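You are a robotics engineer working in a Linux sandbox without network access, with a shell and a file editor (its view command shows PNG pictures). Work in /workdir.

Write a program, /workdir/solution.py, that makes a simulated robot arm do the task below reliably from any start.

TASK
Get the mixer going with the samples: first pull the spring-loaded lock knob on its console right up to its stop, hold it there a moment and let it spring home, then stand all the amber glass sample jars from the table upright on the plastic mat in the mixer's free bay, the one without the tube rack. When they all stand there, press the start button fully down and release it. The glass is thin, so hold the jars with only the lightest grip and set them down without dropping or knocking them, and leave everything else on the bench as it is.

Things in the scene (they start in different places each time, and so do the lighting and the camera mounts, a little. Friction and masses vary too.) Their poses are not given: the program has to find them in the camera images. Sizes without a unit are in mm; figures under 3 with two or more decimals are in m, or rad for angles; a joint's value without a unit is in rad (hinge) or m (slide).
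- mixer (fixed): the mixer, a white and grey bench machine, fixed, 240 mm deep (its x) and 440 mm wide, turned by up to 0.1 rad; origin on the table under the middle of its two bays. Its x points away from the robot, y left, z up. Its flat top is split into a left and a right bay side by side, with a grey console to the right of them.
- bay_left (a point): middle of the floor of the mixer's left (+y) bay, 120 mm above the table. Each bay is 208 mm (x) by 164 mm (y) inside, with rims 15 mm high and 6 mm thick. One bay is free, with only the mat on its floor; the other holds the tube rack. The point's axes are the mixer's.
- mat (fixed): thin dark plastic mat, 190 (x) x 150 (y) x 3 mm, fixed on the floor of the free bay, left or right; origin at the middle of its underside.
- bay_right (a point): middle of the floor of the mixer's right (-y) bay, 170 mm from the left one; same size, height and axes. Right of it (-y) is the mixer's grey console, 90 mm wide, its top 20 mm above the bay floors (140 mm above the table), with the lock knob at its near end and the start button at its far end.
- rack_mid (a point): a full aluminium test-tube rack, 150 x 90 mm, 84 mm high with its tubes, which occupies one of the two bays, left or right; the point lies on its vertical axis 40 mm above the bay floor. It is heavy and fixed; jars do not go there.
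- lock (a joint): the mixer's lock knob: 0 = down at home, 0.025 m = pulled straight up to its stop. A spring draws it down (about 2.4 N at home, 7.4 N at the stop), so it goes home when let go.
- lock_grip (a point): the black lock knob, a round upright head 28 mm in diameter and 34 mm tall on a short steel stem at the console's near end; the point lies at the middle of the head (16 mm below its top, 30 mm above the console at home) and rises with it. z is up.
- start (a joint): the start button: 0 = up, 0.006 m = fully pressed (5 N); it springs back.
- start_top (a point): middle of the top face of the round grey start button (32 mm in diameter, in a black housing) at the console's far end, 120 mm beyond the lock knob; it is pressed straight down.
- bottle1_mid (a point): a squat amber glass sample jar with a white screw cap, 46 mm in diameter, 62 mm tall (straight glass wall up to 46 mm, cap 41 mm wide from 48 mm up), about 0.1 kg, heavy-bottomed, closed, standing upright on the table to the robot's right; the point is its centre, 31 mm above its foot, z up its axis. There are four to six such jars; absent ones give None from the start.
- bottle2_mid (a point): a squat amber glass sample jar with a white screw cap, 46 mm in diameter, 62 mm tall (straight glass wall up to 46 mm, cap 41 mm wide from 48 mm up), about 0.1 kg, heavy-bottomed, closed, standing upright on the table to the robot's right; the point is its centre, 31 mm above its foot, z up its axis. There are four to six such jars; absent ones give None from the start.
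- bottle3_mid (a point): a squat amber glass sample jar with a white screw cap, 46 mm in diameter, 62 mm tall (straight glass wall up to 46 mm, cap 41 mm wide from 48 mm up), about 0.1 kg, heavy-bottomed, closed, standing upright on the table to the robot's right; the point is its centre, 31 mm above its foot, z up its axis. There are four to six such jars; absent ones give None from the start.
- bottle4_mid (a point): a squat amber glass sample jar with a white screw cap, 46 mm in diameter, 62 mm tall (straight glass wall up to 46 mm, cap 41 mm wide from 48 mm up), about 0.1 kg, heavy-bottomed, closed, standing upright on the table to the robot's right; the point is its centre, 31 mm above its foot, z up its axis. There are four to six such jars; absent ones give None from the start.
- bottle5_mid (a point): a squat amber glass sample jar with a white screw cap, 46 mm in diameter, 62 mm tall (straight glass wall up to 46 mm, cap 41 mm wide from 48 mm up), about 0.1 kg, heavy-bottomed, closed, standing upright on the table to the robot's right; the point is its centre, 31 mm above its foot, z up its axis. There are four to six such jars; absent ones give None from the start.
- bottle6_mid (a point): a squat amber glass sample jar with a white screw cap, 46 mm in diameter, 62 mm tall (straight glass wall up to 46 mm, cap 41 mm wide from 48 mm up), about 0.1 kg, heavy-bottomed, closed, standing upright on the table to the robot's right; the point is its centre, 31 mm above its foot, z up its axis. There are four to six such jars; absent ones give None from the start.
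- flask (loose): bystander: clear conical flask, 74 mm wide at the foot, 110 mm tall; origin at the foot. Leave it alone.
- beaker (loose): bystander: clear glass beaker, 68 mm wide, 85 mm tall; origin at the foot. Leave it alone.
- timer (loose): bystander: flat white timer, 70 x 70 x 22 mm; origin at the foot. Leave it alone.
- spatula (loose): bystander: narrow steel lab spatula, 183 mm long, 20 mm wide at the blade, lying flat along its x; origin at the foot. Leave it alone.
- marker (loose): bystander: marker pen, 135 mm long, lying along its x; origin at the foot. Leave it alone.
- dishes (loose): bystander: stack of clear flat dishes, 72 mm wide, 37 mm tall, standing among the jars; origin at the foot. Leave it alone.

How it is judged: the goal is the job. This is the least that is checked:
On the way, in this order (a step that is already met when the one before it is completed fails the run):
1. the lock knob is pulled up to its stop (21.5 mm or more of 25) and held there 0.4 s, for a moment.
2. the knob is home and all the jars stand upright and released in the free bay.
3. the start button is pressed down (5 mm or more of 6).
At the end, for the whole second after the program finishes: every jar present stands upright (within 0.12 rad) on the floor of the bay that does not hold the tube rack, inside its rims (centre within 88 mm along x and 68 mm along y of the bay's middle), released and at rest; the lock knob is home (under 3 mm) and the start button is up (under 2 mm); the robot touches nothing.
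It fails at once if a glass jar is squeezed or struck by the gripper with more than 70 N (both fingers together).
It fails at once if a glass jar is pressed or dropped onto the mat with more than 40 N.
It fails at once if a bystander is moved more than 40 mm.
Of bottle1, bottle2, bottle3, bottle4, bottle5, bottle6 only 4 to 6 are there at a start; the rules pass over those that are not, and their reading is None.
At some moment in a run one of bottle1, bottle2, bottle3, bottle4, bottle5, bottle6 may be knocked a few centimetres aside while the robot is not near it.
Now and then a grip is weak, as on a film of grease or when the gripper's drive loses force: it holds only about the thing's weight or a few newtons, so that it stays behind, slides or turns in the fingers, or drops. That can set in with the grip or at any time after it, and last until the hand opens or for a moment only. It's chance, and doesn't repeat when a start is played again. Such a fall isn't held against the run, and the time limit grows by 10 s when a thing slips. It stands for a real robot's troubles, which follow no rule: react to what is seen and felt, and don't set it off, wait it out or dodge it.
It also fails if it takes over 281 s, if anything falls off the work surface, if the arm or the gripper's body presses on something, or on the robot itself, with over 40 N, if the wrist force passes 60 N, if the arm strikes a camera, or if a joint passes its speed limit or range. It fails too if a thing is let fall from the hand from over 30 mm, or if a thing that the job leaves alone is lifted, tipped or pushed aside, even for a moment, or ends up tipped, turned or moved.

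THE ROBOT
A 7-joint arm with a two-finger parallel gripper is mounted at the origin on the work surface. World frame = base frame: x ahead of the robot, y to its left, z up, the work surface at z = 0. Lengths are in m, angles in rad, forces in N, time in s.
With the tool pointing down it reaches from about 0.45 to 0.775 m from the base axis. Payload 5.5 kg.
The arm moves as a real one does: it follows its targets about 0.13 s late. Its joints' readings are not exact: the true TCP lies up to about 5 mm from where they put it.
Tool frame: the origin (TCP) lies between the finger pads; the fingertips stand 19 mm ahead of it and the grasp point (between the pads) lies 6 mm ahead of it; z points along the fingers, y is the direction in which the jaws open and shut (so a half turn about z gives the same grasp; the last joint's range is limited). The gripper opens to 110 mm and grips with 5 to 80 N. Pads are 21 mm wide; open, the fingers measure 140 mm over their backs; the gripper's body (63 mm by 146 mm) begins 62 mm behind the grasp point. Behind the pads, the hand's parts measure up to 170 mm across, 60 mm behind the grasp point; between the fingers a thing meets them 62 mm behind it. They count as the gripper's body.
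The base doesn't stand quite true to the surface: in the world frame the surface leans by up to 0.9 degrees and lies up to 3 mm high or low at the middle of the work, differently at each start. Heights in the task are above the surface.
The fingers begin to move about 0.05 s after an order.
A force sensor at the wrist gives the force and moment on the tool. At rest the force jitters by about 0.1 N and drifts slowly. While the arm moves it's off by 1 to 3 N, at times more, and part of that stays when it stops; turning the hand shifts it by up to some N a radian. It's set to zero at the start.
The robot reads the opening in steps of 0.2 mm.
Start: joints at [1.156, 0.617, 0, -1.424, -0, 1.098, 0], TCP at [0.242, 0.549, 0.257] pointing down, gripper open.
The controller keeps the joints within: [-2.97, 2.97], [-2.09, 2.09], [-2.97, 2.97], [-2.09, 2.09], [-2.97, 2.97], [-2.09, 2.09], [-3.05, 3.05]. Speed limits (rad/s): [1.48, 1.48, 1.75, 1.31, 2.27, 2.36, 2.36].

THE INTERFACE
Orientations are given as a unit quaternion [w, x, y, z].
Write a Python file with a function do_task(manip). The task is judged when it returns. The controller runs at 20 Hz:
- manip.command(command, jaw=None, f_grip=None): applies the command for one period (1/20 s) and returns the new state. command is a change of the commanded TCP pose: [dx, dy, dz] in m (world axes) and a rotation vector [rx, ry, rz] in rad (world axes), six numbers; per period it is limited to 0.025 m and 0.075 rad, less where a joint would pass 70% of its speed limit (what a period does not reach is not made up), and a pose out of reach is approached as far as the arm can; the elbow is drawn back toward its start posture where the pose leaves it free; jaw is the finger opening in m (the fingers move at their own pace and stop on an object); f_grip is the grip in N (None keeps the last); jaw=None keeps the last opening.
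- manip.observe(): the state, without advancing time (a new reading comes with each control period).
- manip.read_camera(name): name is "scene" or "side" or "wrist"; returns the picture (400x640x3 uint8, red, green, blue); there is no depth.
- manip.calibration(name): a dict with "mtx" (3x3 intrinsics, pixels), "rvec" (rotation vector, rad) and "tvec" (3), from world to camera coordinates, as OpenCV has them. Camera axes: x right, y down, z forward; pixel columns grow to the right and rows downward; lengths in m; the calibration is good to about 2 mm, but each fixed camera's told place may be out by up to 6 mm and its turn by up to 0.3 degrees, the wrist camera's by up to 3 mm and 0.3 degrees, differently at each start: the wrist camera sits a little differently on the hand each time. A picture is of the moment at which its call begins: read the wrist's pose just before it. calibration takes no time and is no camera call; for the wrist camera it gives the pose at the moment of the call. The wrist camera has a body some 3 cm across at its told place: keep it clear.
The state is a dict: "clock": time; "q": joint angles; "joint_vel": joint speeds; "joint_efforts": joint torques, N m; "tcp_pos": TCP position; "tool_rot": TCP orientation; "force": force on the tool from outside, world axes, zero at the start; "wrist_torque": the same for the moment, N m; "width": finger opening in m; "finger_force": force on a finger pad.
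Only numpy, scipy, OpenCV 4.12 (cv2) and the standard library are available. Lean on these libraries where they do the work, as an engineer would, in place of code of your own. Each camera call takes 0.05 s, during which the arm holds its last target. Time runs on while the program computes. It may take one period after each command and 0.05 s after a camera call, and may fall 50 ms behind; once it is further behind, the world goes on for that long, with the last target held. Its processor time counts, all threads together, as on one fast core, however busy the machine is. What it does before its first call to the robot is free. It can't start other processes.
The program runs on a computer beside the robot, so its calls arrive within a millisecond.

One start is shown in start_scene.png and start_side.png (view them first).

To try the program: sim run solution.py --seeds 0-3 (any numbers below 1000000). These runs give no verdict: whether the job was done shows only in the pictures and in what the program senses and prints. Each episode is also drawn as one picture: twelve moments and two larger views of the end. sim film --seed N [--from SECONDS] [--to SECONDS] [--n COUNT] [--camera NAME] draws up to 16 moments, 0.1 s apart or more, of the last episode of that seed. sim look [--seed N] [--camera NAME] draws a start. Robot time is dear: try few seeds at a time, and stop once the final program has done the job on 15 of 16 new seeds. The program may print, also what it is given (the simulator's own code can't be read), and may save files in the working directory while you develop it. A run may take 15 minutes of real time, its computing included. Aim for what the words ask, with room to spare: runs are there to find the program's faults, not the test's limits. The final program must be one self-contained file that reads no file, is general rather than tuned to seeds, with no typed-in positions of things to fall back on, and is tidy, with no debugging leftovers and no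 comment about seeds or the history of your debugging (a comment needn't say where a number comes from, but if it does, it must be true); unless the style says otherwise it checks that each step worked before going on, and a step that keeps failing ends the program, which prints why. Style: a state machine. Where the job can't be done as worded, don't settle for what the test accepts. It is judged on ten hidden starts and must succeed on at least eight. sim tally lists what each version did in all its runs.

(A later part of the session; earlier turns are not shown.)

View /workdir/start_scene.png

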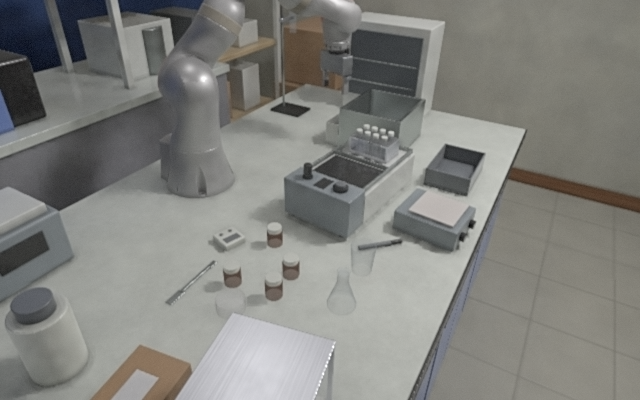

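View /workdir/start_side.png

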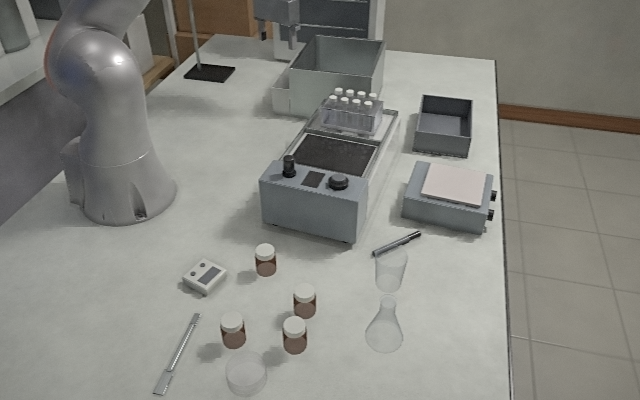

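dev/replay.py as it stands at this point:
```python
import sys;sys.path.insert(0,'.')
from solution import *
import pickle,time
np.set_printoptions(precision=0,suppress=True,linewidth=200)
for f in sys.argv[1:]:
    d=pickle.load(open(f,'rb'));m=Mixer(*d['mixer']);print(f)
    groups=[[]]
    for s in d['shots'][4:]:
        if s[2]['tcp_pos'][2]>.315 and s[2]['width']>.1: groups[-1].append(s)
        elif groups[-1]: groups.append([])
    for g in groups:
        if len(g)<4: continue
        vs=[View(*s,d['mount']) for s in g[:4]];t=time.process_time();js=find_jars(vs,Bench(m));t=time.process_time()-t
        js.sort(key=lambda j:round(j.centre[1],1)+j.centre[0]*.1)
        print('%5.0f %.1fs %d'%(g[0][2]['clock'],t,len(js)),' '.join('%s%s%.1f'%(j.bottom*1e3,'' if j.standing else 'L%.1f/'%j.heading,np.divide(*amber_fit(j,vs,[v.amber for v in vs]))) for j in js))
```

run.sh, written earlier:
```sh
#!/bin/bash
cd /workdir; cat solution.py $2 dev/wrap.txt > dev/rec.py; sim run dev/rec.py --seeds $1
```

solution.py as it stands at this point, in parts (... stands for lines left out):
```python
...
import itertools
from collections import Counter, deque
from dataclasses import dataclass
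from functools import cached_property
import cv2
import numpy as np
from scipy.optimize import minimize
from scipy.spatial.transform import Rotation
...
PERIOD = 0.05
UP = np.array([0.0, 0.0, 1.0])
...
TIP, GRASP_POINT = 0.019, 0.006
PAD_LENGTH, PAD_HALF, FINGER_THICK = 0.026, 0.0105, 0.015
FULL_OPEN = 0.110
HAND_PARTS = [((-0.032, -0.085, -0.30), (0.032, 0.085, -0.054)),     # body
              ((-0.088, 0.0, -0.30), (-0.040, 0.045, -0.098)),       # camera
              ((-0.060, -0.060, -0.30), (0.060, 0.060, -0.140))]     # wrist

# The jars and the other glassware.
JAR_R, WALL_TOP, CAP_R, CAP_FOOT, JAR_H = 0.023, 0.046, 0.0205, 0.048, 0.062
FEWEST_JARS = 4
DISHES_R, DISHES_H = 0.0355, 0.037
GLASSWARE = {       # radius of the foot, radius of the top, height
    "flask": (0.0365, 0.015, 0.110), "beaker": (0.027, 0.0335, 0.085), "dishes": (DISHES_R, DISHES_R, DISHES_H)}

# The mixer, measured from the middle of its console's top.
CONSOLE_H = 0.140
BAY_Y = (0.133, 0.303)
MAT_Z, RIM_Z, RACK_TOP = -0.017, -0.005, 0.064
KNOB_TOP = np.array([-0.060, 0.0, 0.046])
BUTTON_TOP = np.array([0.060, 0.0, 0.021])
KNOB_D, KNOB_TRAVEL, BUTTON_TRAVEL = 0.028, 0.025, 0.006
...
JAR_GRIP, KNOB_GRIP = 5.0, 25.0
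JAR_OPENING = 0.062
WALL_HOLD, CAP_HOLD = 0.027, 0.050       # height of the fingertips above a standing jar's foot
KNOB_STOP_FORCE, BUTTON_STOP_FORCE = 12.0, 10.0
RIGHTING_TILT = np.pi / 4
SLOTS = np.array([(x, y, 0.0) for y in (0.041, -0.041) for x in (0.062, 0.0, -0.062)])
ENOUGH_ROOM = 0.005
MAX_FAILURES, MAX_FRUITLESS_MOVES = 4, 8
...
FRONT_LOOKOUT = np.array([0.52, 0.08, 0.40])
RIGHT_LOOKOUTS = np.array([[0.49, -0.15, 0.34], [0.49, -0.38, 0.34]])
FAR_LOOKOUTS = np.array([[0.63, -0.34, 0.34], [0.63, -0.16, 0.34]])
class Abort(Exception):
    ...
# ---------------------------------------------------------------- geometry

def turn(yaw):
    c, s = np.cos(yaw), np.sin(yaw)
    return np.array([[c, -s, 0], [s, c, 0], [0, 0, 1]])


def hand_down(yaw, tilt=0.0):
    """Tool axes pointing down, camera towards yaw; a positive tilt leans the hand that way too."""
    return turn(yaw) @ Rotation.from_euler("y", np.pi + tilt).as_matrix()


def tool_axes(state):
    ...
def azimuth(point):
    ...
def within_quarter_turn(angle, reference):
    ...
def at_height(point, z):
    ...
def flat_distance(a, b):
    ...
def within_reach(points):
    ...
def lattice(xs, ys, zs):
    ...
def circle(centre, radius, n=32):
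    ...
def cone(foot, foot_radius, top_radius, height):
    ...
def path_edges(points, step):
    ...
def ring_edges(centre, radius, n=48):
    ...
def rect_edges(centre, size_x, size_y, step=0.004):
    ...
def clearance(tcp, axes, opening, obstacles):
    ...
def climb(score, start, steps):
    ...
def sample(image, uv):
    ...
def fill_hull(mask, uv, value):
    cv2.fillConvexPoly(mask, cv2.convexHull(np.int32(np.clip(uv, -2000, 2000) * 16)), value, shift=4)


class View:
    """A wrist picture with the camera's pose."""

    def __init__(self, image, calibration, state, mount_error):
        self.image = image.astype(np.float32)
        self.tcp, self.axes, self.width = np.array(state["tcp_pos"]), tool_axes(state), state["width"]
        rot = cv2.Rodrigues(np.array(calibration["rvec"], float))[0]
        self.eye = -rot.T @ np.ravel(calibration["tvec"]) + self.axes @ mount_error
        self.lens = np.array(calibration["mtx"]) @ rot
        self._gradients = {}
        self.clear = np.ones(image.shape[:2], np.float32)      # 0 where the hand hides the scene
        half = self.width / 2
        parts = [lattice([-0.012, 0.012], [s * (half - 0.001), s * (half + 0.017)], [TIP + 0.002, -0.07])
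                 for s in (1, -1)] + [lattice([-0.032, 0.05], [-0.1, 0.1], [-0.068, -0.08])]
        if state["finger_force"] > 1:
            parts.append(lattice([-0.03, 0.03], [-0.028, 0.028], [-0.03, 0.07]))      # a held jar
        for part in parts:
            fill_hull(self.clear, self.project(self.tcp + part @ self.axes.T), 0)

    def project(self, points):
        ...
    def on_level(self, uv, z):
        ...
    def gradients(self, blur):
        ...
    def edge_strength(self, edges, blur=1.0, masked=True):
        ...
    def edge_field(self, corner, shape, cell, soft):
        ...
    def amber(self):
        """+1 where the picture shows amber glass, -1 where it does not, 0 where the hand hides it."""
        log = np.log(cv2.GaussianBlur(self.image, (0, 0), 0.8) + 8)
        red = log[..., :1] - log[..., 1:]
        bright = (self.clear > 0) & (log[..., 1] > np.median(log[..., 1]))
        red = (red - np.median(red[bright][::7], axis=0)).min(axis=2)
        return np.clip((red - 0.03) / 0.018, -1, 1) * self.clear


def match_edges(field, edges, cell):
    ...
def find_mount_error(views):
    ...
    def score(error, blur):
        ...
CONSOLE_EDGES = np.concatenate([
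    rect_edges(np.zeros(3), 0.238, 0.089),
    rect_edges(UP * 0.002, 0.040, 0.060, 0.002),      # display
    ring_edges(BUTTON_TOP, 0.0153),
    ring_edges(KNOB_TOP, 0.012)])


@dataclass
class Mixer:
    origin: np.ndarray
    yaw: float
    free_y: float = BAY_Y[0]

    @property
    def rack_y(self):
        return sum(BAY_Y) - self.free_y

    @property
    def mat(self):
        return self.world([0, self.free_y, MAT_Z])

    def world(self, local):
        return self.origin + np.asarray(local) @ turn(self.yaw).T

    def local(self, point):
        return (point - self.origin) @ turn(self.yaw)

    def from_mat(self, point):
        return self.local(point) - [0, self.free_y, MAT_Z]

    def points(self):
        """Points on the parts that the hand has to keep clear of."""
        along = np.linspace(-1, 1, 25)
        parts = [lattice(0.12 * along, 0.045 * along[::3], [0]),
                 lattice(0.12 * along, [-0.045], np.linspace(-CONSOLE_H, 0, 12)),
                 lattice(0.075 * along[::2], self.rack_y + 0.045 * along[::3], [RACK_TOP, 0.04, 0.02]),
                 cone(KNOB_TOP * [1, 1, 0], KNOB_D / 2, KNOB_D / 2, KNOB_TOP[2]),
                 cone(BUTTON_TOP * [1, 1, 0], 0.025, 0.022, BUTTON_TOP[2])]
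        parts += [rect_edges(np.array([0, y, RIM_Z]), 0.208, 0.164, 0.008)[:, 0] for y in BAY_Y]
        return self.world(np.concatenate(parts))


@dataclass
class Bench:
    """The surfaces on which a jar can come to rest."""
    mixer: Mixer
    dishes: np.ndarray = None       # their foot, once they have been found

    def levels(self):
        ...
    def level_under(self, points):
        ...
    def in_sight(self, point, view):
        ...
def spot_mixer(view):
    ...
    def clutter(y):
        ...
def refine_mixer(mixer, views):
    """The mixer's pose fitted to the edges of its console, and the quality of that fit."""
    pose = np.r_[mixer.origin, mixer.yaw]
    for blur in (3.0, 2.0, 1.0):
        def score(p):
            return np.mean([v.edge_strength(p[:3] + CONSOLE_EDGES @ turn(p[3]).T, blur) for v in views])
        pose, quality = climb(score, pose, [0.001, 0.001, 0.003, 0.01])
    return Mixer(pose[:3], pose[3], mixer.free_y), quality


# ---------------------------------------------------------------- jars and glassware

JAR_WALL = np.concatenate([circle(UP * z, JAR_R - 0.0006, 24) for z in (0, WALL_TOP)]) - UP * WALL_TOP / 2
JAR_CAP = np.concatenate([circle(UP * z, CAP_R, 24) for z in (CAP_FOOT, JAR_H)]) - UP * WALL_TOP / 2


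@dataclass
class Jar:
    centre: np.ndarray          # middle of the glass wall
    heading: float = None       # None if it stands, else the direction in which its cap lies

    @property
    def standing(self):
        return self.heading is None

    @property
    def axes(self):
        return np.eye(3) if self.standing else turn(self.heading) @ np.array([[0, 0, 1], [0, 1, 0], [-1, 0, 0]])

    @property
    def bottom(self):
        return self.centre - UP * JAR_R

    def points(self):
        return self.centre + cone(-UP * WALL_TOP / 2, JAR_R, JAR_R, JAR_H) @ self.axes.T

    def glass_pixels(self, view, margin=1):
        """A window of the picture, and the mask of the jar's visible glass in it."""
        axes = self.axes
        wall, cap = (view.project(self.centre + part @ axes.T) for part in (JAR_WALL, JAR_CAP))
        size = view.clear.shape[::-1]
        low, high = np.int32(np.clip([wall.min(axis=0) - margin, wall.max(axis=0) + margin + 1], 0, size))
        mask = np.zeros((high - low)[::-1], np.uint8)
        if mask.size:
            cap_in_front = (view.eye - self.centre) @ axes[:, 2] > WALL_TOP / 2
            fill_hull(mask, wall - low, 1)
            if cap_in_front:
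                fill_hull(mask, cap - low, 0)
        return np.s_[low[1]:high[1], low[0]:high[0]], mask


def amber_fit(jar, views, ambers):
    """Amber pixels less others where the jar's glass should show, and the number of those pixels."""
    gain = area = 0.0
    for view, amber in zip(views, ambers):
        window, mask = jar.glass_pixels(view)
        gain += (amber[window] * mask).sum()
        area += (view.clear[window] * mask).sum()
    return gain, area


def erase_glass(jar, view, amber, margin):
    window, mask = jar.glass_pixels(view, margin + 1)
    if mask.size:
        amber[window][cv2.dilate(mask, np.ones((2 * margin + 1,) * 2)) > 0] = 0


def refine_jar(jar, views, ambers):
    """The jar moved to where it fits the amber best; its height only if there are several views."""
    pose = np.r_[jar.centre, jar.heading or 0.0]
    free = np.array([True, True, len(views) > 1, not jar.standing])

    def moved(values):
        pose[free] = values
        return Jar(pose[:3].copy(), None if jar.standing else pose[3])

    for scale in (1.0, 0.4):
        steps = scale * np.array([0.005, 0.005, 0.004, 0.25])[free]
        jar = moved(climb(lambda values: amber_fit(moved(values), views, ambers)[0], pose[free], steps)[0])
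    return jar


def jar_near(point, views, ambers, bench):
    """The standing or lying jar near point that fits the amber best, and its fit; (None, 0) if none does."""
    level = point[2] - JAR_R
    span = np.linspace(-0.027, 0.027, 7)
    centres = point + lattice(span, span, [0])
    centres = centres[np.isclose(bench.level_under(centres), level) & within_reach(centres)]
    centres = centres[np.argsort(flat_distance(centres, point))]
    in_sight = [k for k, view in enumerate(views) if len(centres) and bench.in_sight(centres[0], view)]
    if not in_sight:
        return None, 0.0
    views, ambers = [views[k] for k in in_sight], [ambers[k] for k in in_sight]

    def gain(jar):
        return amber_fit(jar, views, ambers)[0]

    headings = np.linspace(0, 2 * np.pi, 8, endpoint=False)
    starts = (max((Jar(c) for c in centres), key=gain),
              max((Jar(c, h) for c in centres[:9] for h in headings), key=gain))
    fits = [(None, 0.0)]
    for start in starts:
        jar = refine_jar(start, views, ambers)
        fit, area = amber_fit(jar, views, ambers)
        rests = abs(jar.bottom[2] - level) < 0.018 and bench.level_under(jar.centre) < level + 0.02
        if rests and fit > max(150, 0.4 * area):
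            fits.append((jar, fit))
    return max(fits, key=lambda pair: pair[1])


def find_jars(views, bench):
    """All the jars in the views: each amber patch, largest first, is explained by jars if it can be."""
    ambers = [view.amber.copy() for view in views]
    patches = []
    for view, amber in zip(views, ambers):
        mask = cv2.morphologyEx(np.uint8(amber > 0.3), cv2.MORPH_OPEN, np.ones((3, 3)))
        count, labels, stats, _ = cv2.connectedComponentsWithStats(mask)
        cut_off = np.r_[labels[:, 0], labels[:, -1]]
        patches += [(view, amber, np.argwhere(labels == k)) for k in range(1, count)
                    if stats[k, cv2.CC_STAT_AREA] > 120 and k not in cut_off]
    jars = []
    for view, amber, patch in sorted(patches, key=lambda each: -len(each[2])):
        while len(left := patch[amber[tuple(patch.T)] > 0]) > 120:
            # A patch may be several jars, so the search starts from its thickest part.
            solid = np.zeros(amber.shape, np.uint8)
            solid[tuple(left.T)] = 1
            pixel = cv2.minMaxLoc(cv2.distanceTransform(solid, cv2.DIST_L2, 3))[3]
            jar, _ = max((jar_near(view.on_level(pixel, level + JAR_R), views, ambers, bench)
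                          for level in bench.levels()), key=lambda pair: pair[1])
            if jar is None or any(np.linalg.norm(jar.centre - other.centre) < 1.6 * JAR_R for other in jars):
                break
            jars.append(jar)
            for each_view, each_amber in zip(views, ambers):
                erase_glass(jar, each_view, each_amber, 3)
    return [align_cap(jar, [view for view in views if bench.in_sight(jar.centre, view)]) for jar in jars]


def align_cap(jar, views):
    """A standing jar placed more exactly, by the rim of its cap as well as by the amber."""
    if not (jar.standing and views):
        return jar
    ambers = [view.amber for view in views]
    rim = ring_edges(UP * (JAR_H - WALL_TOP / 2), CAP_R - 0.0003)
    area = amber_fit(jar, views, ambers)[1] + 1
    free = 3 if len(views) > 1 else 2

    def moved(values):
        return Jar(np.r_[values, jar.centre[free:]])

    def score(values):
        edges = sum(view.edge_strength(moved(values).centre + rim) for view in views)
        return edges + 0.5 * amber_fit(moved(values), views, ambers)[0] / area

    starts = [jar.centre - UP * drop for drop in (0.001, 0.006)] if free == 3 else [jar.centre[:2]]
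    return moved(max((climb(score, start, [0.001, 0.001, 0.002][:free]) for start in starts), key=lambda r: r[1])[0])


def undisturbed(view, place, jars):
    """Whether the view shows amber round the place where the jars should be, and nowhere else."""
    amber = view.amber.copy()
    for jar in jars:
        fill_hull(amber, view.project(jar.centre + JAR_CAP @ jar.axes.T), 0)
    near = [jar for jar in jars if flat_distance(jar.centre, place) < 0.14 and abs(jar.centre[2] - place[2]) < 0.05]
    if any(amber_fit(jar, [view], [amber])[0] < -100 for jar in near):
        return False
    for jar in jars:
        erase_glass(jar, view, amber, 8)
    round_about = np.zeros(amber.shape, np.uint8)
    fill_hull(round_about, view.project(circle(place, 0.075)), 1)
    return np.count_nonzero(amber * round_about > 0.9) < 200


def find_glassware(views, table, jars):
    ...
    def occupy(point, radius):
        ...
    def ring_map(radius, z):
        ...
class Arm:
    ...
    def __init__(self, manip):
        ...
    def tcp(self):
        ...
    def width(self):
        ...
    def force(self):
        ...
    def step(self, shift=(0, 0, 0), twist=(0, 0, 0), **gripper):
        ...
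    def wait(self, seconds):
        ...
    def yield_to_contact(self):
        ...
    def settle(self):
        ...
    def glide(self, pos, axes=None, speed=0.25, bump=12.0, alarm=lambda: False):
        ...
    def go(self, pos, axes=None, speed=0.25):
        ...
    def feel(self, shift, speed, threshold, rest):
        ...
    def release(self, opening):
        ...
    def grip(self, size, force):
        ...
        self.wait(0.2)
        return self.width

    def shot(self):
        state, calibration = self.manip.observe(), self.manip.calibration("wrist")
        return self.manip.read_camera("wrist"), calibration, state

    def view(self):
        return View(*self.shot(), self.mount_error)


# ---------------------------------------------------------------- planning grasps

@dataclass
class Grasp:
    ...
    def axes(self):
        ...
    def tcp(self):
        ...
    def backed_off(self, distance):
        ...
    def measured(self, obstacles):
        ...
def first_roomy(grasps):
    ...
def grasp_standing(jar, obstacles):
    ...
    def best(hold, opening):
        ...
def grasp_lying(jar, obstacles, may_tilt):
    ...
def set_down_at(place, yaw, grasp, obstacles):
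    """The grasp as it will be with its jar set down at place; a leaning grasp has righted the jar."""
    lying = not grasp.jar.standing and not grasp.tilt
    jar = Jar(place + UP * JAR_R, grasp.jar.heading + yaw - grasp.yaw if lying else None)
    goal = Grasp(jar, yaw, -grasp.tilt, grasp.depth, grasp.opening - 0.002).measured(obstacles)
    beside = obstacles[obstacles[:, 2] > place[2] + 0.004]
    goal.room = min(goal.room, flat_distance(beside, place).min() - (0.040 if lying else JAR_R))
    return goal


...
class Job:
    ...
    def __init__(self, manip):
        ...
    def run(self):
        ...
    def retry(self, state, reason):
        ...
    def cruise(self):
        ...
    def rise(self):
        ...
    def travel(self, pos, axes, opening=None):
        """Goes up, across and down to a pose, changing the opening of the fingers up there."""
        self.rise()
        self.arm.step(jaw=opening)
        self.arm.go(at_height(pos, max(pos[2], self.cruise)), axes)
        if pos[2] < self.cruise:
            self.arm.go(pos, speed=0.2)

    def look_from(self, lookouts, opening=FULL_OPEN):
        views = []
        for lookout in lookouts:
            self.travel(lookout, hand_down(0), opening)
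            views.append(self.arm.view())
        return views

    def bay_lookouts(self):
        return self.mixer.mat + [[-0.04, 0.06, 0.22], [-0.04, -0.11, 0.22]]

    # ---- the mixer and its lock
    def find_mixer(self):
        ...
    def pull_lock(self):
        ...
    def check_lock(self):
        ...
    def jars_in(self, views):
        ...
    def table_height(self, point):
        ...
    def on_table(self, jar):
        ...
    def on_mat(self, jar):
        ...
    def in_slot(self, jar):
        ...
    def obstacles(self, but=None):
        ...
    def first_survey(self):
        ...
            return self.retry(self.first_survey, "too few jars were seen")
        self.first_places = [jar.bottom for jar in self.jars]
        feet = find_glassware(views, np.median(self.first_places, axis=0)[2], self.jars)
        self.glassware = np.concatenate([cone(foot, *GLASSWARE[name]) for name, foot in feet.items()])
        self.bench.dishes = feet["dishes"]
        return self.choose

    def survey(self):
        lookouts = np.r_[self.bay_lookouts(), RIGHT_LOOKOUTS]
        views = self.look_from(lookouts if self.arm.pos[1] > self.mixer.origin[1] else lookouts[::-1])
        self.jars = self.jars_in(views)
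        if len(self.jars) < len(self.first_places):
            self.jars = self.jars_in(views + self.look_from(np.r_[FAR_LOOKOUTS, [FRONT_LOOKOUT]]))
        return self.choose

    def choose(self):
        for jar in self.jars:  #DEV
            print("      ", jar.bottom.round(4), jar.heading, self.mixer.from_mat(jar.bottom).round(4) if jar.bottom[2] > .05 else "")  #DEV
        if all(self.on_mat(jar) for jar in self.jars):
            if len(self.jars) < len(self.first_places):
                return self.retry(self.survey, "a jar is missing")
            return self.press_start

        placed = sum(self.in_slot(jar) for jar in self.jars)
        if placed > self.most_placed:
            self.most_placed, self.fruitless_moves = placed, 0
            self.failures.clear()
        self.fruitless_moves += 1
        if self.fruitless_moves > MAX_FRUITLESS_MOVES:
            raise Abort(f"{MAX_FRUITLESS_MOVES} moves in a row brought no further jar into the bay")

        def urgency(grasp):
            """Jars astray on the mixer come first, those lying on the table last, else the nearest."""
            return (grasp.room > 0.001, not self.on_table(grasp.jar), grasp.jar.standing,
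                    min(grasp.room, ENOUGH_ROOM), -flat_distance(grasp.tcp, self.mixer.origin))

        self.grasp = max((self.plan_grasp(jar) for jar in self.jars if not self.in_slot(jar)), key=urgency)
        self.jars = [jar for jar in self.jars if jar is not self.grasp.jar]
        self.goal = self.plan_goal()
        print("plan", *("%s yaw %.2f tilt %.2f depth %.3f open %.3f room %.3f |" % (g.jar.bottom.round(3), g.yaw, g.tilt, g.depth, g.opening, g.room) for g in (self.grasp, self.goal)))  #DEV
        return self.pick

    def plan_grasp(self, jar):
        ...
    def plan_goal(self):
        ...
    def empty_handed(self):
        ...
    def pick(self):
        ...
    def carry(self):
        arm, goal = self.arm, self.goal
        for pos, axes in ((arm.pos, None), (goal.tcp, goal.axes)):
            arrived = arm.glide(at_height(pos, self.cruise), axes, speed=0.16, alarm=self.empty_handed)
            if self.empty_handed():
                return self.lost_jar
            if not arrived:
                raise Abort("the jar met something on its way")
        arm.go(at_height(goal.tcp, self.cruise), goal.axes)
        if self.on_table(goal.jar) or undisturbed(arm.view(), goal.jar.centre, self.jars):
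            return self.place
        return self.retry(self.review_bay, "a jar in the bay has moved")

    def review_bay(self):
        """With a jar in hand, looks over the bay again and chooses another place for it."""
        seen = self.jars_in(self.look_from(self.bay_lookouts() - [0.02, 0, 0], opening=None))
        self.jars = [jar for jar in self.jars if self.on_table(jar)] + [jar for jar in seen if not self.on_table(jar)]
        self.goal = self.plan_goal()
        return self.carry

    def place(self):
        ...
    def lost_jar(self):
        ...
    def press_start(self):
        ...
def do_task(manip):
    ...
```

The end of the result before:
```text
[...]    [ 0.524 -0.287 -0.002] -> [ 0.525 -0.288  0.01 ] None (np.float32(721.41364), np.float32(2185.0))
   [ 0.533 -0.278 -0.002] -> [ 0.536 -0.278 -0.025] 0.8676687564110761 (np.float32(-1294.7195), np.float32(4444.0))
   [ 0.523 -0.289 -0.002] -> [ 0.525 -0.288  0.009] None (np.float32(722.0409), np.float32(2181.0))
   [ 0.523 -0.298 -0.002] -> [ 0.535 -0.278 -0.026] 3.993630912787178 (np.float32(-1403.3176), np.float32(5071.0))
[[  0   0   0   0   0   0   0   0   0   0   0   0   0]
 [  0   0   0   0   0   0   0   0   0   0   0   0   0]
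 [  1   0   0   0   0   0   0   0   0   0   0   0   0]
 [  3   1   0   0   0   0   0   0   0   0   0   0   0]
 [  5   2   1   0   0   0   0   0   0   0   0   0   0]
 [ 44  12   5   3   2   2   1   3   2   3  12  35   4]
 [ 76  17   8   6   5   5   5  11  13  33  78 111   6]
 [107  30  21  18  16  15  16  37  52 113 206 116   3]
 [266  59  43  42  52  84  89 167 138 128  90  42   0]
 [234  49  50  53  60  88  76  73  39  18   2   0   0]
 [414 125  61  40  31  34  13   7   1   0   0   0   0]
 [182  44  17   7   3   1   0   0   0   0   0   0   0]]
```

```bash
cd /workdir; python3 - <<'E'
s=open('solution.py').read()
def rep(a,b,n=1):
    global s
    assert s.count(a)==n,(a,s.count(a))
    s=s.replace(a,b)
# amber threshold
rep('''        log = np.log(cv2.GaussianBlur(self.image, (0, 0), 0.8) + 8)
''','''        smooth = cv2.GaussianBlur(self.image, (0, 0), 0.8)
        log = np.log(smooth + 8)
''')
rep('''        return np.clip((red - 0.03) / 0.018, -1, 1) * self.clear''','''        limit = np.interp(smooth[..., 1], [30, 50, 75], [0.08, 0.05, 0.03])      # dark pixels are noisier
        return np.float32(np.clip((red / limit - 1) / 0.6, -1, 1)) * self.clear''')
rep('''        if state["finger_force"] > 1:
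            parts.append(lattice([-0.03, 0.03], [-0.028, 0.028], [-0.03, 0.07]))      # a held jar
''','''        if hide_held_jar:
            parts.append(lattice([-0.035, 0.03], [-0.028, 0.028], [-0.03, 0.08]))
''')
rep("def __init__(self, image, calibration, state, mount_error):","def __init__(self, image, calibration, state, mount_error, hide_held_jar=False):")
rep('''    def view(self):
        return View(*self.shot(), self.mount_error)''','''    def view(self, hide_held_jar=False):
        return View(*self.shot(), self.mount_error, hide_held_jar)''')
# jar with lean
i=s.index("@dataclass\nclass Jar:"); j=s.index("    @property\n    def bottom")
s=s[:i]+'''CAP_RIM = ring_edges(UP * (JAR_H - WALL_TOP / 2), CAP_R - 0.0003)


@dataclass
class Jar:
    centre: np.ndarray          # middle of the glass wall
    lean: float = 0.0           # angle of its axis from the vertical
    heading: float = 0.0        # direction in which its cap leans

    @property
    def standing(self):
        return abs(self.lean) < LYING

    @cached_property
    def axes(self):
        return turn(self.heading) @ pitch(self.lean)

'''+s[j:]
s=s.replace("- UP * WALL_TOP / 2\n\n\nCAP_RIM","- UP * WALL_TOP / 2\nCAP_RIM")
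rep("FEWEST_JARS = 4\n","FEWEST_JARS = 4\nLYING = np.pi / 2\n")
rep('''def hand_down(''','''def pitch(angle):
    c, s = np.cos(angle), np.sin(angle)
    return np.array([[c, 0, s], [0, 1, 0], [-s, 0, c]])


def hand_down(''')
rep('turn(yaw) @ Rotation.from_euler("y", np.pi + tilt).as_matrix()','turn(yaw) @ pitch(np.pi + tilt)')
rep('''        axes = self.axes
        wall, cap = (view.project(self.centre + part @ axes.T) for part in (JAR_WALL, JAR_CAP))
''','''        wall = view.project(self.world(JAR_WALL))
''')
rep('''            cap_in_front = (view.eye - self.centre) @ axes[:, 2] > WALL_TOP / 2
''','''            cap_in_front = (view.eye - self.centre) @ self.axes[:, 2] > WALL_TOP / 2
''')
rep("fill_hull(mask, cap - low, 0)","fill_hull(mask, view.project(self.world(JAR_CAP)) - low, 0)")
rep('''    def points(self):
        return self.centre + cone(-UP * WALL_TOP / 2, JAR_R, JAR_R, JAR_H) @ self.axes.T
''','''    def world(self, local):
        return self.centre + local @ self.axes.T

    def points(self):
        return self.world(cone(-UP * WALL_TOP / 2, JAR_R, JAR_R, JAR_H))
''')
rep("view.project(jar.centre + JAR_CAP @ jar.axes.T)","view.project(jar.world(JAR_CAP))")
rep('''        gain += (amber[window] * mask).sum()
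        area += (view.clear[window] * mask).sum()
''','''        pixels = amber[window][mask > 0]
        gain += pixels.sum()
        area += np.count_nonzero(pixels)
''')
rep("pose = np.r_[jar.centre, jar.heading or 0.0]","pose = np.r_[jar.centre, jar.heading]")
rep("return Jar(pose[:3].copy(), None if jar.standing else pose[3])","return Jar(pose[:3].copy(), jar.lean, pose[3])")
rep("Jar(c, h) for c","Jar(c, LYING, h) for c")
rep('''    for start in starts:
        jar = refine_jar(start, views, ambers)
''','''    for start in starts:
        fit, area = amber_fit(start, views, ambers)
        if fit <= -0.25 * area:
            continue
        jar = refine_jar(start, views, ambers)
''')
rep("fit > max(150, 0.4 * area)","fit > max(200, 0.4 * area)")
rep('''    for view, amber, patch in sorted(patches, key=lambda each: -len(each[2])):
''','''    # Twice through, since a jar that is partly behind another fits only once that one is known.
    for view, amber, patch in 2 * sorted(patches, key=lambda each: -len(each[2])):
''')
rep('''                erase_glass(jar, each_view, each_amber, 3)''','''                erase_jar(jar, each_view, each_amber, 3)''')
rep("erase_glass(jar, view, amber, 8)","erase_jar(jar, view, amber, 8)")
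rep('''def erase_glass(jar, view, amber, margin):
''','''def erase_jar(jar, view, amber, margin):
    """Marks the jar's pixels, and a margin round its glass, as telling nothing about other jars."""
    fill_hull(amber, view.project(jar.world(JAR_CAP)), 0)
''')
i=s.index("def align_cap"); j=s.index("def undisturbed")
s=s[:i]+'''def outline_fit(jar, views):
    """How well a jar whose cap is in sight fits the views, by the cap's rim as well as by the amber."""
    fit, area = amber_fit(jar, views, [view.amber for view in views])
    return sum(view.edge_strength(jar.world(CAP_RIM)) for view in views) + 0.5 * fit / (area + 100)


def align_cap(jar, views):
    """A standing jar placed more exactly; its height only if there are several views."""
    if not (jar.standing and views):
        return jar
    steps = [0.001, 0.001, 0.002] if len(views) > 1 else [0.001, 0.001]

    def moved(values):
        return Jar(np.r_[values, jar.centre[len(steps):]])

    starts = [jar.centre - UP * 0.001, jar.centre - UP * 0.006] if len(views) > 1 else [jar.centre[:2]]
    peaks = [climb(lambda values: outline_fit(moved(values), views), start, steps) for start in starts]
    return moved(max(peaks, key=lambda peak: peak[1])[0])


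def jar_in_hand(view, yaw):
    """The jar that hangs between the fingers, where it may have slid down and turned; None if unclear."""
    def hanging(values):
        forward, down, lean = values
        return Jar(view.tcp + turn(yaw) @ (pitch(lean) @ [forward, 0, -down] - UP * GRASP_POINT), lean, yaw)

    def score(values):
        jar = hanging(values)
        fit, area = amber_fit(jar, [view], [view.amber])
        return view.edge_strength(jar.world(CAP_RIM), 1.5) + fit / (area + 1500)

    starts = lattice([-0.005, 0, 0.005], np.arange(0.014, 0.051, 0.006), np.radians(np.arange(-40, 41, 10)))
    peaks = [climb(score, start, [0.002, 0.003, 0.08]) for start in sorted(starts, key=score)[-3:]]
    values, quality = max(peaks, key=lambda peak: peak[1])
    print("in hand", values.round(4), quality)  #DEV
    return hanging(values) if quality > 0.6 else None


'''+s[j:]
open('solution.py','w').write(s)
E
cat > dev/t6.py <<'E'
import sys;sys.path.insert(0,'.')
from solution import *
import pickle,glob,time
np.set_printoptions(precision=4,suppress=True,linewidth=200)
T=[]
for fn in sorted(glob.glob('data/r_*.pkl')):
    d=pickle.load(open(fn,'rb'))
    for s in d['shots']:
        if s[2]['finger_force']>1 and s[2]['tcp_pos'][2]<.31:
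            v=View(*s,d['mount']);t=time.process_time();print(fn,'%.0f'%s[2]['clock'],end=' ');j=jar_in_hand(v,d['mixer'][1])
            im=s[0][...,::-1].copy()
            if j:
                for part in (JAR_WALL,JAR_CAP,CAP_RIM[:,0]): cv2.polylines(im,[cv2.convexHull(np.int32(v.project(j.world(part))+.5))],True,(0,0,255))
            T.append(im[170:350,280:480])
print(time.process_time()-t)
while len(T)%9:T.append(T[0]*0)
cv2.imwrite('a.png',np.vstack([np.hstack(T[i:i+9]) for i in range(0,len(T),9)]))
E
python3 dev/t6.py
```

View /workdir/a.png

```text
data/r_21799767.pkl 41 in hand [-0.0023  0.028  -0.0071] 0.9692744733468746
data/r_21799767.pkl 82 in hand [-0.0002  0.0231 -0.0023] 0.9807545864407827
data/r_21799767.pkl 110 in hand [-0.      0.0223 -0.0069] 0.9671264012751717
data/r_21799767.pkl 139 in hand [-0.0008  0.0272 -0.0073] 0.9967166926689619
data/r_21799767.pkl 167 in hand [-0.0003  0.0343  0.0615] 0.9679574521523111
data/r_21799767.pkl 192 in hand [-0.0005  0.046   0.0021] 0.9738904090563418
data/r_21854236.pkl 36 in hand [0.     0.0276 0.072 ] 0.9449057861554931
data/r_21854236.pkl 59 in hand [-0.0003  0.04    0.0707] 0.9466262013467817
data/r_21854236.pkl 79 in hand [0.     0.0275 0.0695] 0.9612562590081613
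data/r_21858664.pkl 34 in hand [-0.0017  0.022  -0.0026] 0.9422087675092876
data/r_21858664.pkl 55 in hand [-0.0004  0.0169  0.0043] 0.9343864015803237
data/r_21858664.pkl 77 in hand [-0.0014  0.0205 -0.0084] 0.9692795767533867
data/r_21858664.pkl 98 in hand [0.001  0.025  0.0704] 0.9531932577260833
data/r_21866091.pkl 35 in hand [0.0008 0.0262 0.0773] 0.9785838016395692
data/r_21866091.pkl 60 in hand [-0.0015  0.0235 -0.0109] 0.9849380010069544
data/r_21866091.pkl 89 in hand [0.0006 0.0288 0.0724] 0.9623576971964285
data/r_21866091.pkl 120 in hand [-0.0021  0.0301 -0.0175] 1.0149528321501449
data/r_21931988.pkl 34 in hand [0.0001 0.0431 0.0383] 1.2095167595283614
data/r_21931988.pkl 53 in hand [-0.0014  0.0337  0.0366] 1.1056489084288406
data/r_21931988.pkl 74 in hand [-0.0012  0.0337  0.0391] 1.1092204027810424
data/r_21931988.pkl 95 in hand [-0.0008  0.0335  0.0419] 1.0778187886291555
data/r_21931988.pkl 116 in hand [-0.0009  0.0331  0.0426] 1.090996481967197
data/r_21931988.pkl 138 in hand [-0.0012  0.0334  0.0377] 1.101299082305775
data/r_21934763.pkl 51 in hand [0.     0.0273 0.0669] 0.939513234855262
data/r_21934763.pkl 75 in hand [0.0003 0.0275 0.0604] 0.940397369711744
data/r_21934763.pkl 98 in hand [0.0001 0.0274 0.0562] 0.9345884130887119
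data/r_21934763.pkl 121 in hand [0.0003 0.0277 0.0658] 0.9183028658342656
data/r_21934763.pkl 144 in hand [0.001  0.0146 0.0104] 0.9013916818689197
data/r_21939187.pkl 35 in hand [-0.0014  0.0408  0.0531] 1.0514466754325469
data/r_21939187.pkl 56 in hand [-0.0016  0.0225 -0.0159] 0.9664207879834039
data/r_21939187.pkl 78 in hand [-0.0021  0.0226 -0.0329] 0.9910437796851979
data/r_21939187.pkl 99 in hand [-0.0038  0.039   0.0315] 0.988363579411548
data/r_21939187.pkl 136 in hand [-0.0013  0.0226 -0.0061] 0.9681034693409278
data/r_21939187.pkl 158 in hand [-0.0012  0.0221 -0.0094] 1.0026185777203522
data/r_21939187.pkl 162 in hand [-0.0014  0.0222 -0.008 ] 1.0032033023504927
data/r_21939187.pkl 166 in hand [-0.0014  0.0222 -0.0098] 1.0029019839748583
data/r_21939187.pkl 171 in hand [-0.0011  0.0218 -0.0111] 1.002502336021409
data/r_21939912.pkl 34 in hand [-0.0007  0.0316  0.0751] 0.9714963428150074
data/r_21939912.pkl 62 in hand [-0.0008  0.033   0.0612] 0.9643258925163667
data/r_21939912.pkl 84 in hand [-0.0017  0.0232  0.0083] 0.9251657174664741
data/r_21939912.pkl 120 in hand [-0.0017  0.023  -0.0081] 0.9430749490237316
data/r_21939912.pkl 142 in hand [-0.003   0.0269 -0.009 ] 0.9410060923633075
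data/r_21939912.pkl 164 in hand [-0.0021  0.0234  0.0024] 0.9413555337952628
0.22182992000000112
```

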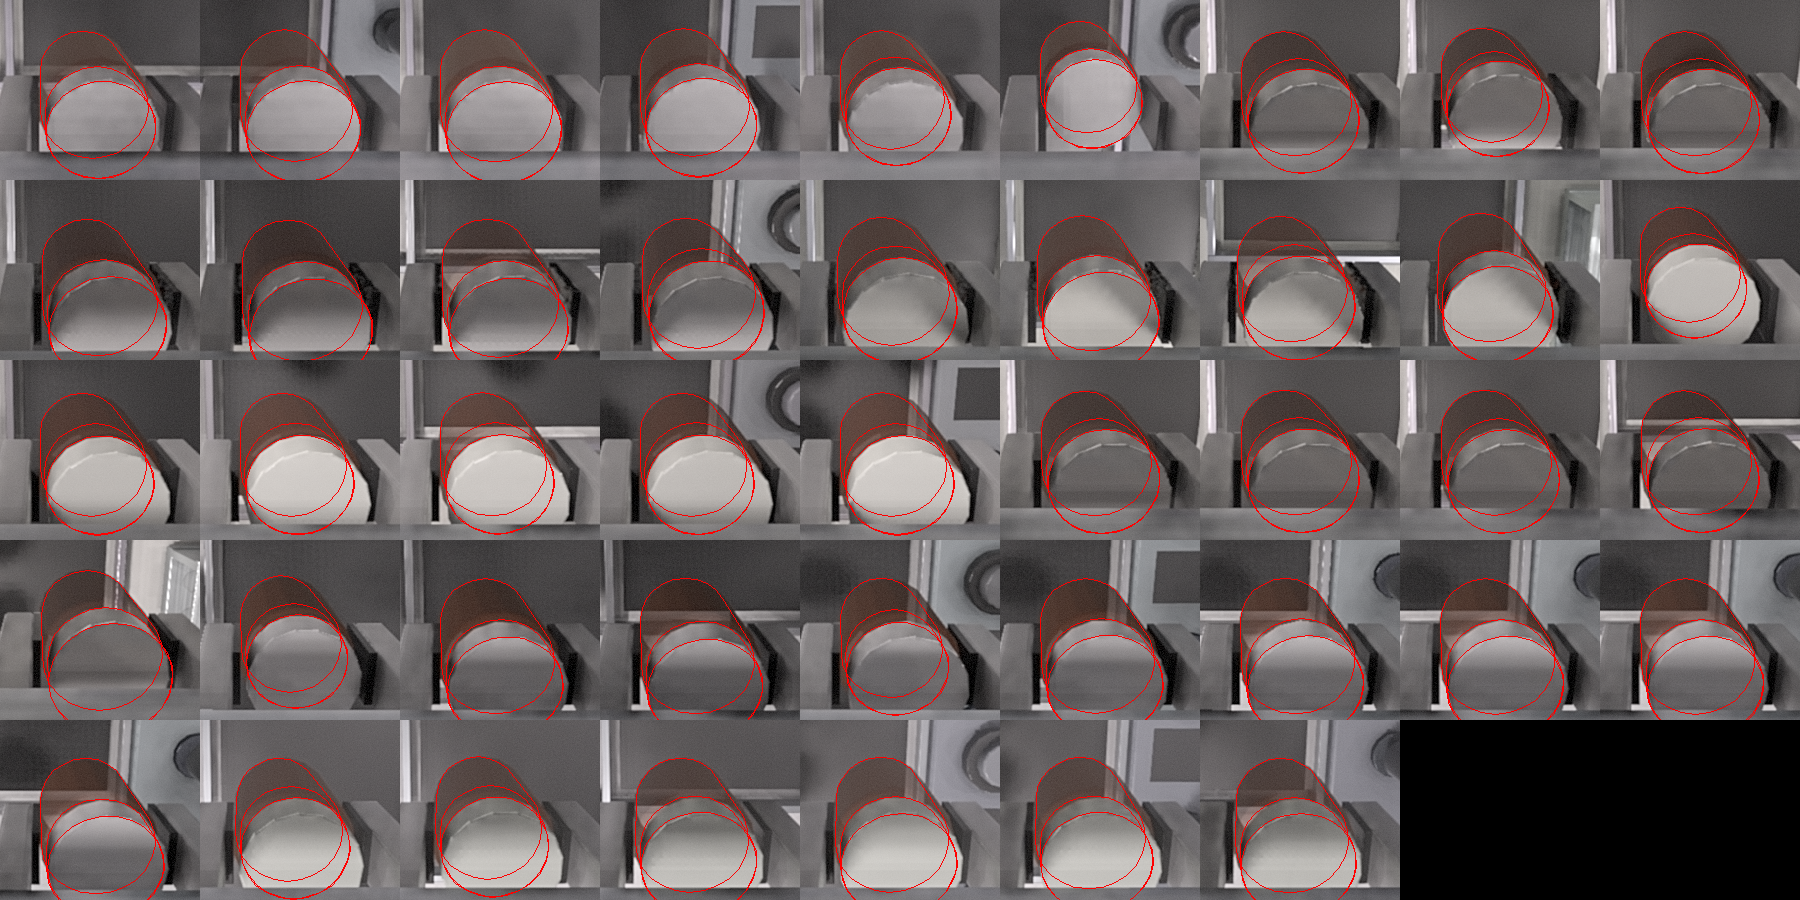

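```bash
cd /workdir; python3 - <<'E'
s=open('solution.py').read()
def rep(a,b,n=1):
    global s
    assert s.count(a)==n,(a,s.count(a))
    s=s.replace(a,b)
i=s.index("def jar_in_hand"); j=s.index("def undisturbed")
s=s[:i]+s[j:]
rep("undisturbed(arm.view(), goal","undisturbed(arm.view(hide_held_jar=True), goal")
rep('''    def look_from(self, lookouts, opening=FULL_OPEN):
        views = []
        for lookout in lookouts:
            self.travel(lookout, hand_down(0), opening)
            views.append(self.arm.view())
''','''    def look_from(self, lookouts, holding=False):
        views = []
        for lookout in lookouts:
            self.travel(lookout, hand_down(0), None if holding else FULL_OPEN)
            views.append(self.arm.view(hide_held_jar=holding))
''')
rep("[0.02, 0, 0], opening=None)","[0.02, 0, 0], holding=True)")
i=s.index("    def survey(self):"); j=s.index("    def choose(self):")
s=s[:i]+'''    def survey(self):
        """Looks over the bay and the table, ending where the next work is expected."""
        lookouts = np.r_[self.bay_lookouts(), RIGHT_LOOKOUTS]
        table_first = self.arm.pos[1] < self.mixer.origin[1] or not any(map(self.on_table, self.jars))
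        self.jars = self.jars_in(self.look_from(lookouts[::-1] if table_first else lookouts))
        return self.choose if len(self.jars) >= len(self.first_places) else self.wide_survey

    def wide_survey(self):
        self.jars = self.jars_in(self.look_from(np.r_[RIGHT_LOOKOUTS, FAR_LOOKOUTS, [FRONT_LOOKOUT], self.bay_lookouts()]))
        return self.choose

'''+s[j:]
rep('return self.retry(self.survey, "a jar is missing")','return self.retry(self.wide_survey, "a jar is missing")')
rep("    jar = Jar(place + UP * JAR_R, grasp.jar.heading + yaw - grasp.yaw if lying else None)","    jar = Jar(place + UP * JAR_R, LYING if lying else 0.0, grasp.jar.heading + yaw - grasp.yaw)")
s=s.replace("jar.bottom.round(4), jar.heading,","jar.bottom.round(4), '' if jar.standing else 'LYING %.2f' % jar.heading,")
open('solution.py','w').write(s)
E
cat > dev/lay.txt <<'E'

class TestJob(Job):
    """Lays the first jar down in the bay and the second on the table, at odd headings."""
    todo=['bay','table']
    def find_mixer(self):
        r=super().find_mixer(); return self.first_survey
    def choose(self):
        if not self.todo: return super().choose()
        where=self.todo.pop(0); arm=self.arm
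        jar=min((j for j in self.jars if j.standing and self.on_table(j)),key=lambda j:j.centre[1])
        yaw=azimuth(jar.centre)-np.pi/2
        g=Grasp(jar,yaw,.785,GRASP_POINT+.004,JAR_OPENING).measured(self.obstacles(but=jar)); print('test room',g.room)
        self.travel(g.backed_off(.07),g.axes,g.opening); arm.go(g.tcp,speed=.05); arm.grip(.041,15.)
        self.rise()
        place=self.mixer.mat+[-.02,0,0] if where=='bay' else jar.bottom
        h=Grasp(Jar(place+UP*JAR_R),yaw+(0.2 if where=='bay' else .9),-.785,g.depth,JAR_OPENING)
        arm.go(at_height(h.tcp,self.cruise+.02),g.axes);arm.go(arm.pos,h.axes); arm.go(h.tcp+UP*.015,speed=.1); arm.feel(-UP*.025,.008,2,arm.wait(.2)); arm.yield_to_contact(); arm.release(.062)
        self.jars=[j for j in self.jars if j is not jar]
        return self.choose if self.todo else self.survey
E
ls data/r_* | xargs -P4 -n1 sh -c 'python3 dev/replay.py $0 > $0.txt'; cat data/*.txt | cut -c1-170; rm data/*.txt;  dev/run.sh 8 dev/lay.txt | cut -c1-200
```

```text
data/r_21799767.pkl
   22 2.5s 6 [ 504. -441.    4.]0.8 [ 565. -357.    3.]0.7 [ 424. -343.    6.]0.7 [ 565. -253.    2.]0.7 [ 440. -164.    5.]0.7 [ 440. -248.    5.]0.7
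   48 1.8s 6 [ 504. -440.    5.]0.8 [ 565. -357.    3.]0.7 [ 424. -343.    6.]0.8 [ 566. -252.    3.]0.8 [ 441. -248.    5.]0.8 [455. 188. 126.]0.9
   66 1.9s 6 [ 504. -440.    5.]0.8 [ 565. -357.    3.]0.7 [ 424. -343.    6.]0.8 [ 566. -252.    2.]0.8 [ 441. -248.    5.]0.8 [455. 188. 126.]0.9
   90 1.8s 6 [ 504. -440.    5.]0.8 [ 565. -357.    3.]0.7 [ 424. -343.    6.]0.8 [ 565. -252.    3.]0.8 [463. 107. 127.]0.9 [454. 202. 125.]0.9
  117 1.7s 6 [ 504. -440.    5.]0.8 [ 565. -357.    3.]0.7 [ 566. -252.    3.]0.8 [463. 107. 127.]0.9 [453. 202. 126.]0.9 [517. 194. 125.]0.9
  147 2.0s 6 [ 504. -440.    5.]0.8 [ 565. -252.    2.]0.8 [463. 107. 127.]0.9 [525. 113. 126.]0.9 [454. 202. 125.]0.9 [516. 209. 125.]1.0
  173 1.7s 6 [ 565. -252.    3.]0.8 [463. 107. 127.]0.9 [525. 113. 126.]0.9 [453. 202. 126.]0.9 [516. 209. 125.]1.0 [579. 201. 124.]1.0
  198 1.6s 6 [463. 107. 127.]0.9 [525. 113. 126.]0.9 [587. 119. 125.]0.9 [454. 202. 126.]0.9 [516. 209. 125.]1.0 [578. 209. 124.]1.0
data/r_21854236.pkl
   19 1.8s 4 [ 492. -445.   -5.]0.7 [ 553. -354.   -5.]0.6 [ 429. -248.   -4.]0.7 [ 554. -163.   -2.]0.6
   41 0.9s 4 [ 491. -444.   -5.]0.7 [ 553. -352.   -1.]0.6 [ 429. -248.   -3.]0.7 [597. 362. 127.]1.0
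   64 0.9s 4 [ 492. -445.   -4.]0.7 [ 553. -352.   -0.]0.6 [613. 325. 127.]1.0 [535. 365. 127.]0.9
   85 1.0s 4 [ 491. -445.   -5.]0.8 [ 553. -352.   -0.]0.6 [535. 365. 127.]0.9 [597. 362. 127.]1.0
data/r_21858664.pkl
   19 2.4s 4 [ 505. -425.   -1.]0.8 [ 438. -342.    1.]0.8 [ 422. -161.    2.]0.8 [ 554. -170.    2.]0.8
   40 1.6s 4 [ 505. -425.   -1.]0.9 [ 438. -341.   -0.]0.8 [ 423. -161.    3.]0.6 [578. 166. 127.]0.9
   61 1.1s 4 [ 442. -416.   -1.]0.9 [ 438. -341.    0.]0.8 [516. 171. 129.]0.9 [578. 166. 127.]0.9
   83 1.2s 4 [ 442. -416.   -1.]0.8 [455. 176. 128.]0.8 [516. 171. 129.]0.9 [578. 166. 127.]0.9
  104 1.1s 4 [572.  84. 127.]1.0 [455. 176. 127.]0.8 [516. 171. 129.]0.9 [578. 166. 127.]0.6
data/r_21866091.pkl
   19 2.0s 4 [ 500. -429.   -0.]0.8 [ 433. -345.    1.]0.8 [ 430. -194.    0.]0.7 [ 556. -165.   -4.]0.7
   42 1.0s 4 [ 500. -429.    2.]0.8 [ 433. -345.    1.]0.8 [ 430. -193.   -1.]0.6 [565. 378. 121.]1.0
   65 0.9s 4 [ 500. -428.    2.]0.8 [ 433. -345.   -0.]0.8 [502. 374. 122.]1.0 [565. 378. 121.]1.0
   95 1.0s 4 [ 500. -429.    2.]0.8 [440. 370. 122.]1.0 [502. 374. 122.]1.0 [565. 378. 121.]1.0
  125 0.8s 4 [569. 296. 122.]1.0 [440. 371. 122.]1.0 [502. 374. 122.]1.0 [565. 378. 121.]1.0
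data/r_21931988.pkl
   18 2.0s 5 [ 500. -430.   -4.]0.9 [ 564. -353.   -4.]0.7 [ 440. -349.   -4.]0.8 [ 445. -261.   -4.]0.8 [ 555. -257.   -5.]0.8
   39 1.4s 5 [ 500. -430.   -3.]0.9 [ 564. -353.   -4.]0.7 [ 439. -349.   -4.]0.8 [ 445. -261.   -3.]0.8 [548. 172. 122.]0.9
   58 1.4s 5 [ 500. -430.   -4.]0.9 [ 564. -353.   -3.]0.7 [ 439. -349.   -4.]0.8 [ 445. -261.   -3.]0.8 [561. 170. 123.]0.9
   80 1.4s 5 [ 500. -430.   -3.]0.9 [ 564. -353.   -3.]0.7 [ 439. -349.   -5.]0.8 [499. 168. 123.]1.0 [561. 170. 123.]1.0
  101 1.4s 5 [ 501. -430.   -3.]0.9 [ 564. -352.   -3.]0.7 [437. 167. 122.]1.0 [499. 168. 122.]1.0 [561. 170. 123.]1.0
  122 1.3s 5 [ 500. -430.   -4.]0.9 [563.  88. 123.]1.0 [437. 167. 122.]1.0 [499. 168. 122.]1.0 [561. 170. 123.]0.7
  144 1.4s 5 [501.  86. 122.]1.0 [563.  88. 123.]1.0 [437. 167. 122.]1.0 [499. 169. 122.]0.8 [561. 170. 123.]0.7
data/r_21934763.pkl
   19 1.6s 4 [ 492. -445.   -5.]0.7 [ 554. -354.   -5.]0.6 [ 429. -248.   -3.]0.7 [ 554. -163.   -2.]0.6
   33 0.9s 4 [ 492. -445.   -5.]0.8 [ 553. -352.   -0.]0.6 [ 429. -248.   -3.]0.7 [ 552. -164.   -0.]0.7
   57 1.1s 3 [ 491. -445.   -5.]0.8 [ 553. -352.   -1.]0.6 [ 429. -248.   -3.]0.7
   81 1.0s 4 [ 492. -445.   -5.]0.7 [ 553. -352.   -0.]0.6 [ 429. -248.   -3.]0.7 [598. 362. 127.]1.0
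  104 0.9s 4 [ 491. -445.   -5.]0.8 [ 552. -352.   -1.]0.6 [536. 365. 127.]0.9 [598. 362. 127.]1.0
  127 1.0s 4 [ 492. -444.   -5.]0.7 [473. 367. 126.]0.9 [536. 365. 127.]0.9 [598. 362. 127.]1.0
  150 0.9s 4 [594. 280. 127.]1.0 [473. 367. 126.]0.9 [536. 365. 127.]0.9 [598. 362. 127.]1.0
data/r_21939187.pkl
   18 2.6s 6 [ 427. -355.   -2.]0.8 [ 498. -428.   -3.]0.8 [ 563. -344.   -4.]0.8 [ 564. -258.   -5.]0.8 [ 435. -248.   -2.]0.8 [ 438. -170.   -1.]0.9
   40 1.8s 6 [ 426. -355.   -2.]0.8 [ 498. -428.   -3.]0.9 [ 563. -344.   -3.]0.8 [ 564. -258.   -2.]0.9 [ 435. -249.   -1.]0.8 [565. 164. 124.]1.0
   62 1.7s 6 [ 426. -355.   -2.]0.8 [ 498. -428.   -3.]0.8 [ 563. -344.   -4.]0.8 [ 538. -226.   -2.]0.7 [504. 169. 126.]1.0 [565. 164. 124.]1.0
   83 1.8s 6 [ 426. -355.   -3.]0.8 [ 498. -428.   -3.]0.9 [ 563. -344.   -4.]0.8 [443. 174. 125.]1.0 [504. 169. 126.]1.0 [565. 164. 125.]1.0
  105 1.6s 6 [ 426. -355.   -2.]0.8 [ 498. -428.   -3.]0.8 [560.  82. 124.]1.0 [443. 174. 125.]1.0 [504. 169. 126.]1.0 [565. 164. 124.]0.8
  119 1.6s 6 [ 425. -355.   -3.]0.8 [ 498. -428.   -3.]0.8 [560.  82. 124.]1.0 [443. 174. 125.]1.0 [504. 169. 124.]1.0 [565. 164. 124.]0.8
  142 1.7s 6 [ 498. -428.   -3.]0.8 [498.  87. 125.]1.0 [560.  82. 124.]1.0 [443. 174. 125.]1.0 [504. 169. 126.]0.9 [565. 164. 124.]0.8
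data/r_21939912.pkl
   18 2.2s 6 [ 497. -437.    2.]0.8 [ 447. -346.    3.]0.8 [ 560. -255.   -2.]0.6 [ 562. -343.   -2.]0.6 [ 441. -172.    2.]0.7 [ 552. -172.   -1.]0.6
   40 1.7s 6 [ 497. -435.    3.]0.8 [ 446. -346.    2.]0.8 [ 525. -289.   -3.]0.2 [ 560. -254.    1.]0.8 [ 442. -171.    3.]0.7 [583. 211. 121.]1.0
   68 1.6s 6 [ 497. -436.    3.]0.8 [ 447. -346.    0.]0.7 [ 526. -289.    0.]0.5 [ 560. -254.    1.]0.8 [523. 204. 123.]0.9 [583. 211. 121.]1.0
   89 1.6s 6 [ 497. -436.    3.]0.8 [ 447. -346.    1.]0.7 [ 526. -288.    2.]0.7 [460. 198. 123.]0.9 [523. 204. 123.]1.0 [584. 211. 121.]1.0
  104 1.5s 6 [ 497. -436.    3.]0.8 [ 447. -346.    1.]0.7 [ 526. -288.    1.]0.7 [460. 198. 123.]0.9 [522. 205. 123.]0.9 [583. 211. 121.]1.0
  126 1.7s 6 [ 497. -436.    3.]0.8 [ 447. -346.   -0.]0.7 [592. 129. 123.]1.0 [460. 198. 123.]0.9 [522. 204. 123.]1.0 [583. 211. 121.]1.0
  148 1.5s 6 [ 497. -436.    3.]0.8 [530. 123. 123.]1.0 [592. 129. 123.]1.0 [460. 198. 123.]0.9 [522. 205. 123.]1.0 [584. 211. 121.]1.0
  170 1.6s 6 [469. 116. 124.]1.0 [530. 123. 123.]1.0 [592. 129. 123.]1.0 [460. 198. 123.]0.6 [522. 205. 123.]1.0 [583. 211. 122.]1.0
seed 8: ran (30.19 s, 1.19 s of it while the program computed)
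  peaks (forces smoothed over 0.04 s; joint_speed as a share of its limit): {'wrist_N': 2.73, 'joint_speed': 0.7}
  printed:
       0.0 s  find_mixer
    Mixer(origin=array([0.5248345 , 0.03214658, 0.14009171]), yaw=np.float64(0.06516454632606106), free_y=0.303) 0.6636642250445459 [-0.00243596 -0.00091211  0.00051516]
       6.2 s  first_survey
    dishes 1.424172 [ 0.545 -0.262 -0.001]
    beaker 1.3626131 [ 0.711 -0.109 -0.001]
    flask 1.0483297 [ 0.713 -0.283 -0.001]
      11.5 s  choose
    test room 0.03619209968202854
    Stopped in choose: the hand cannot reach [0.489 0.341 0.31 ].
    data/r_21969920.pkl
seed 8 drawn, picture: /workdir/pics/film_16_8.png
1 run
```

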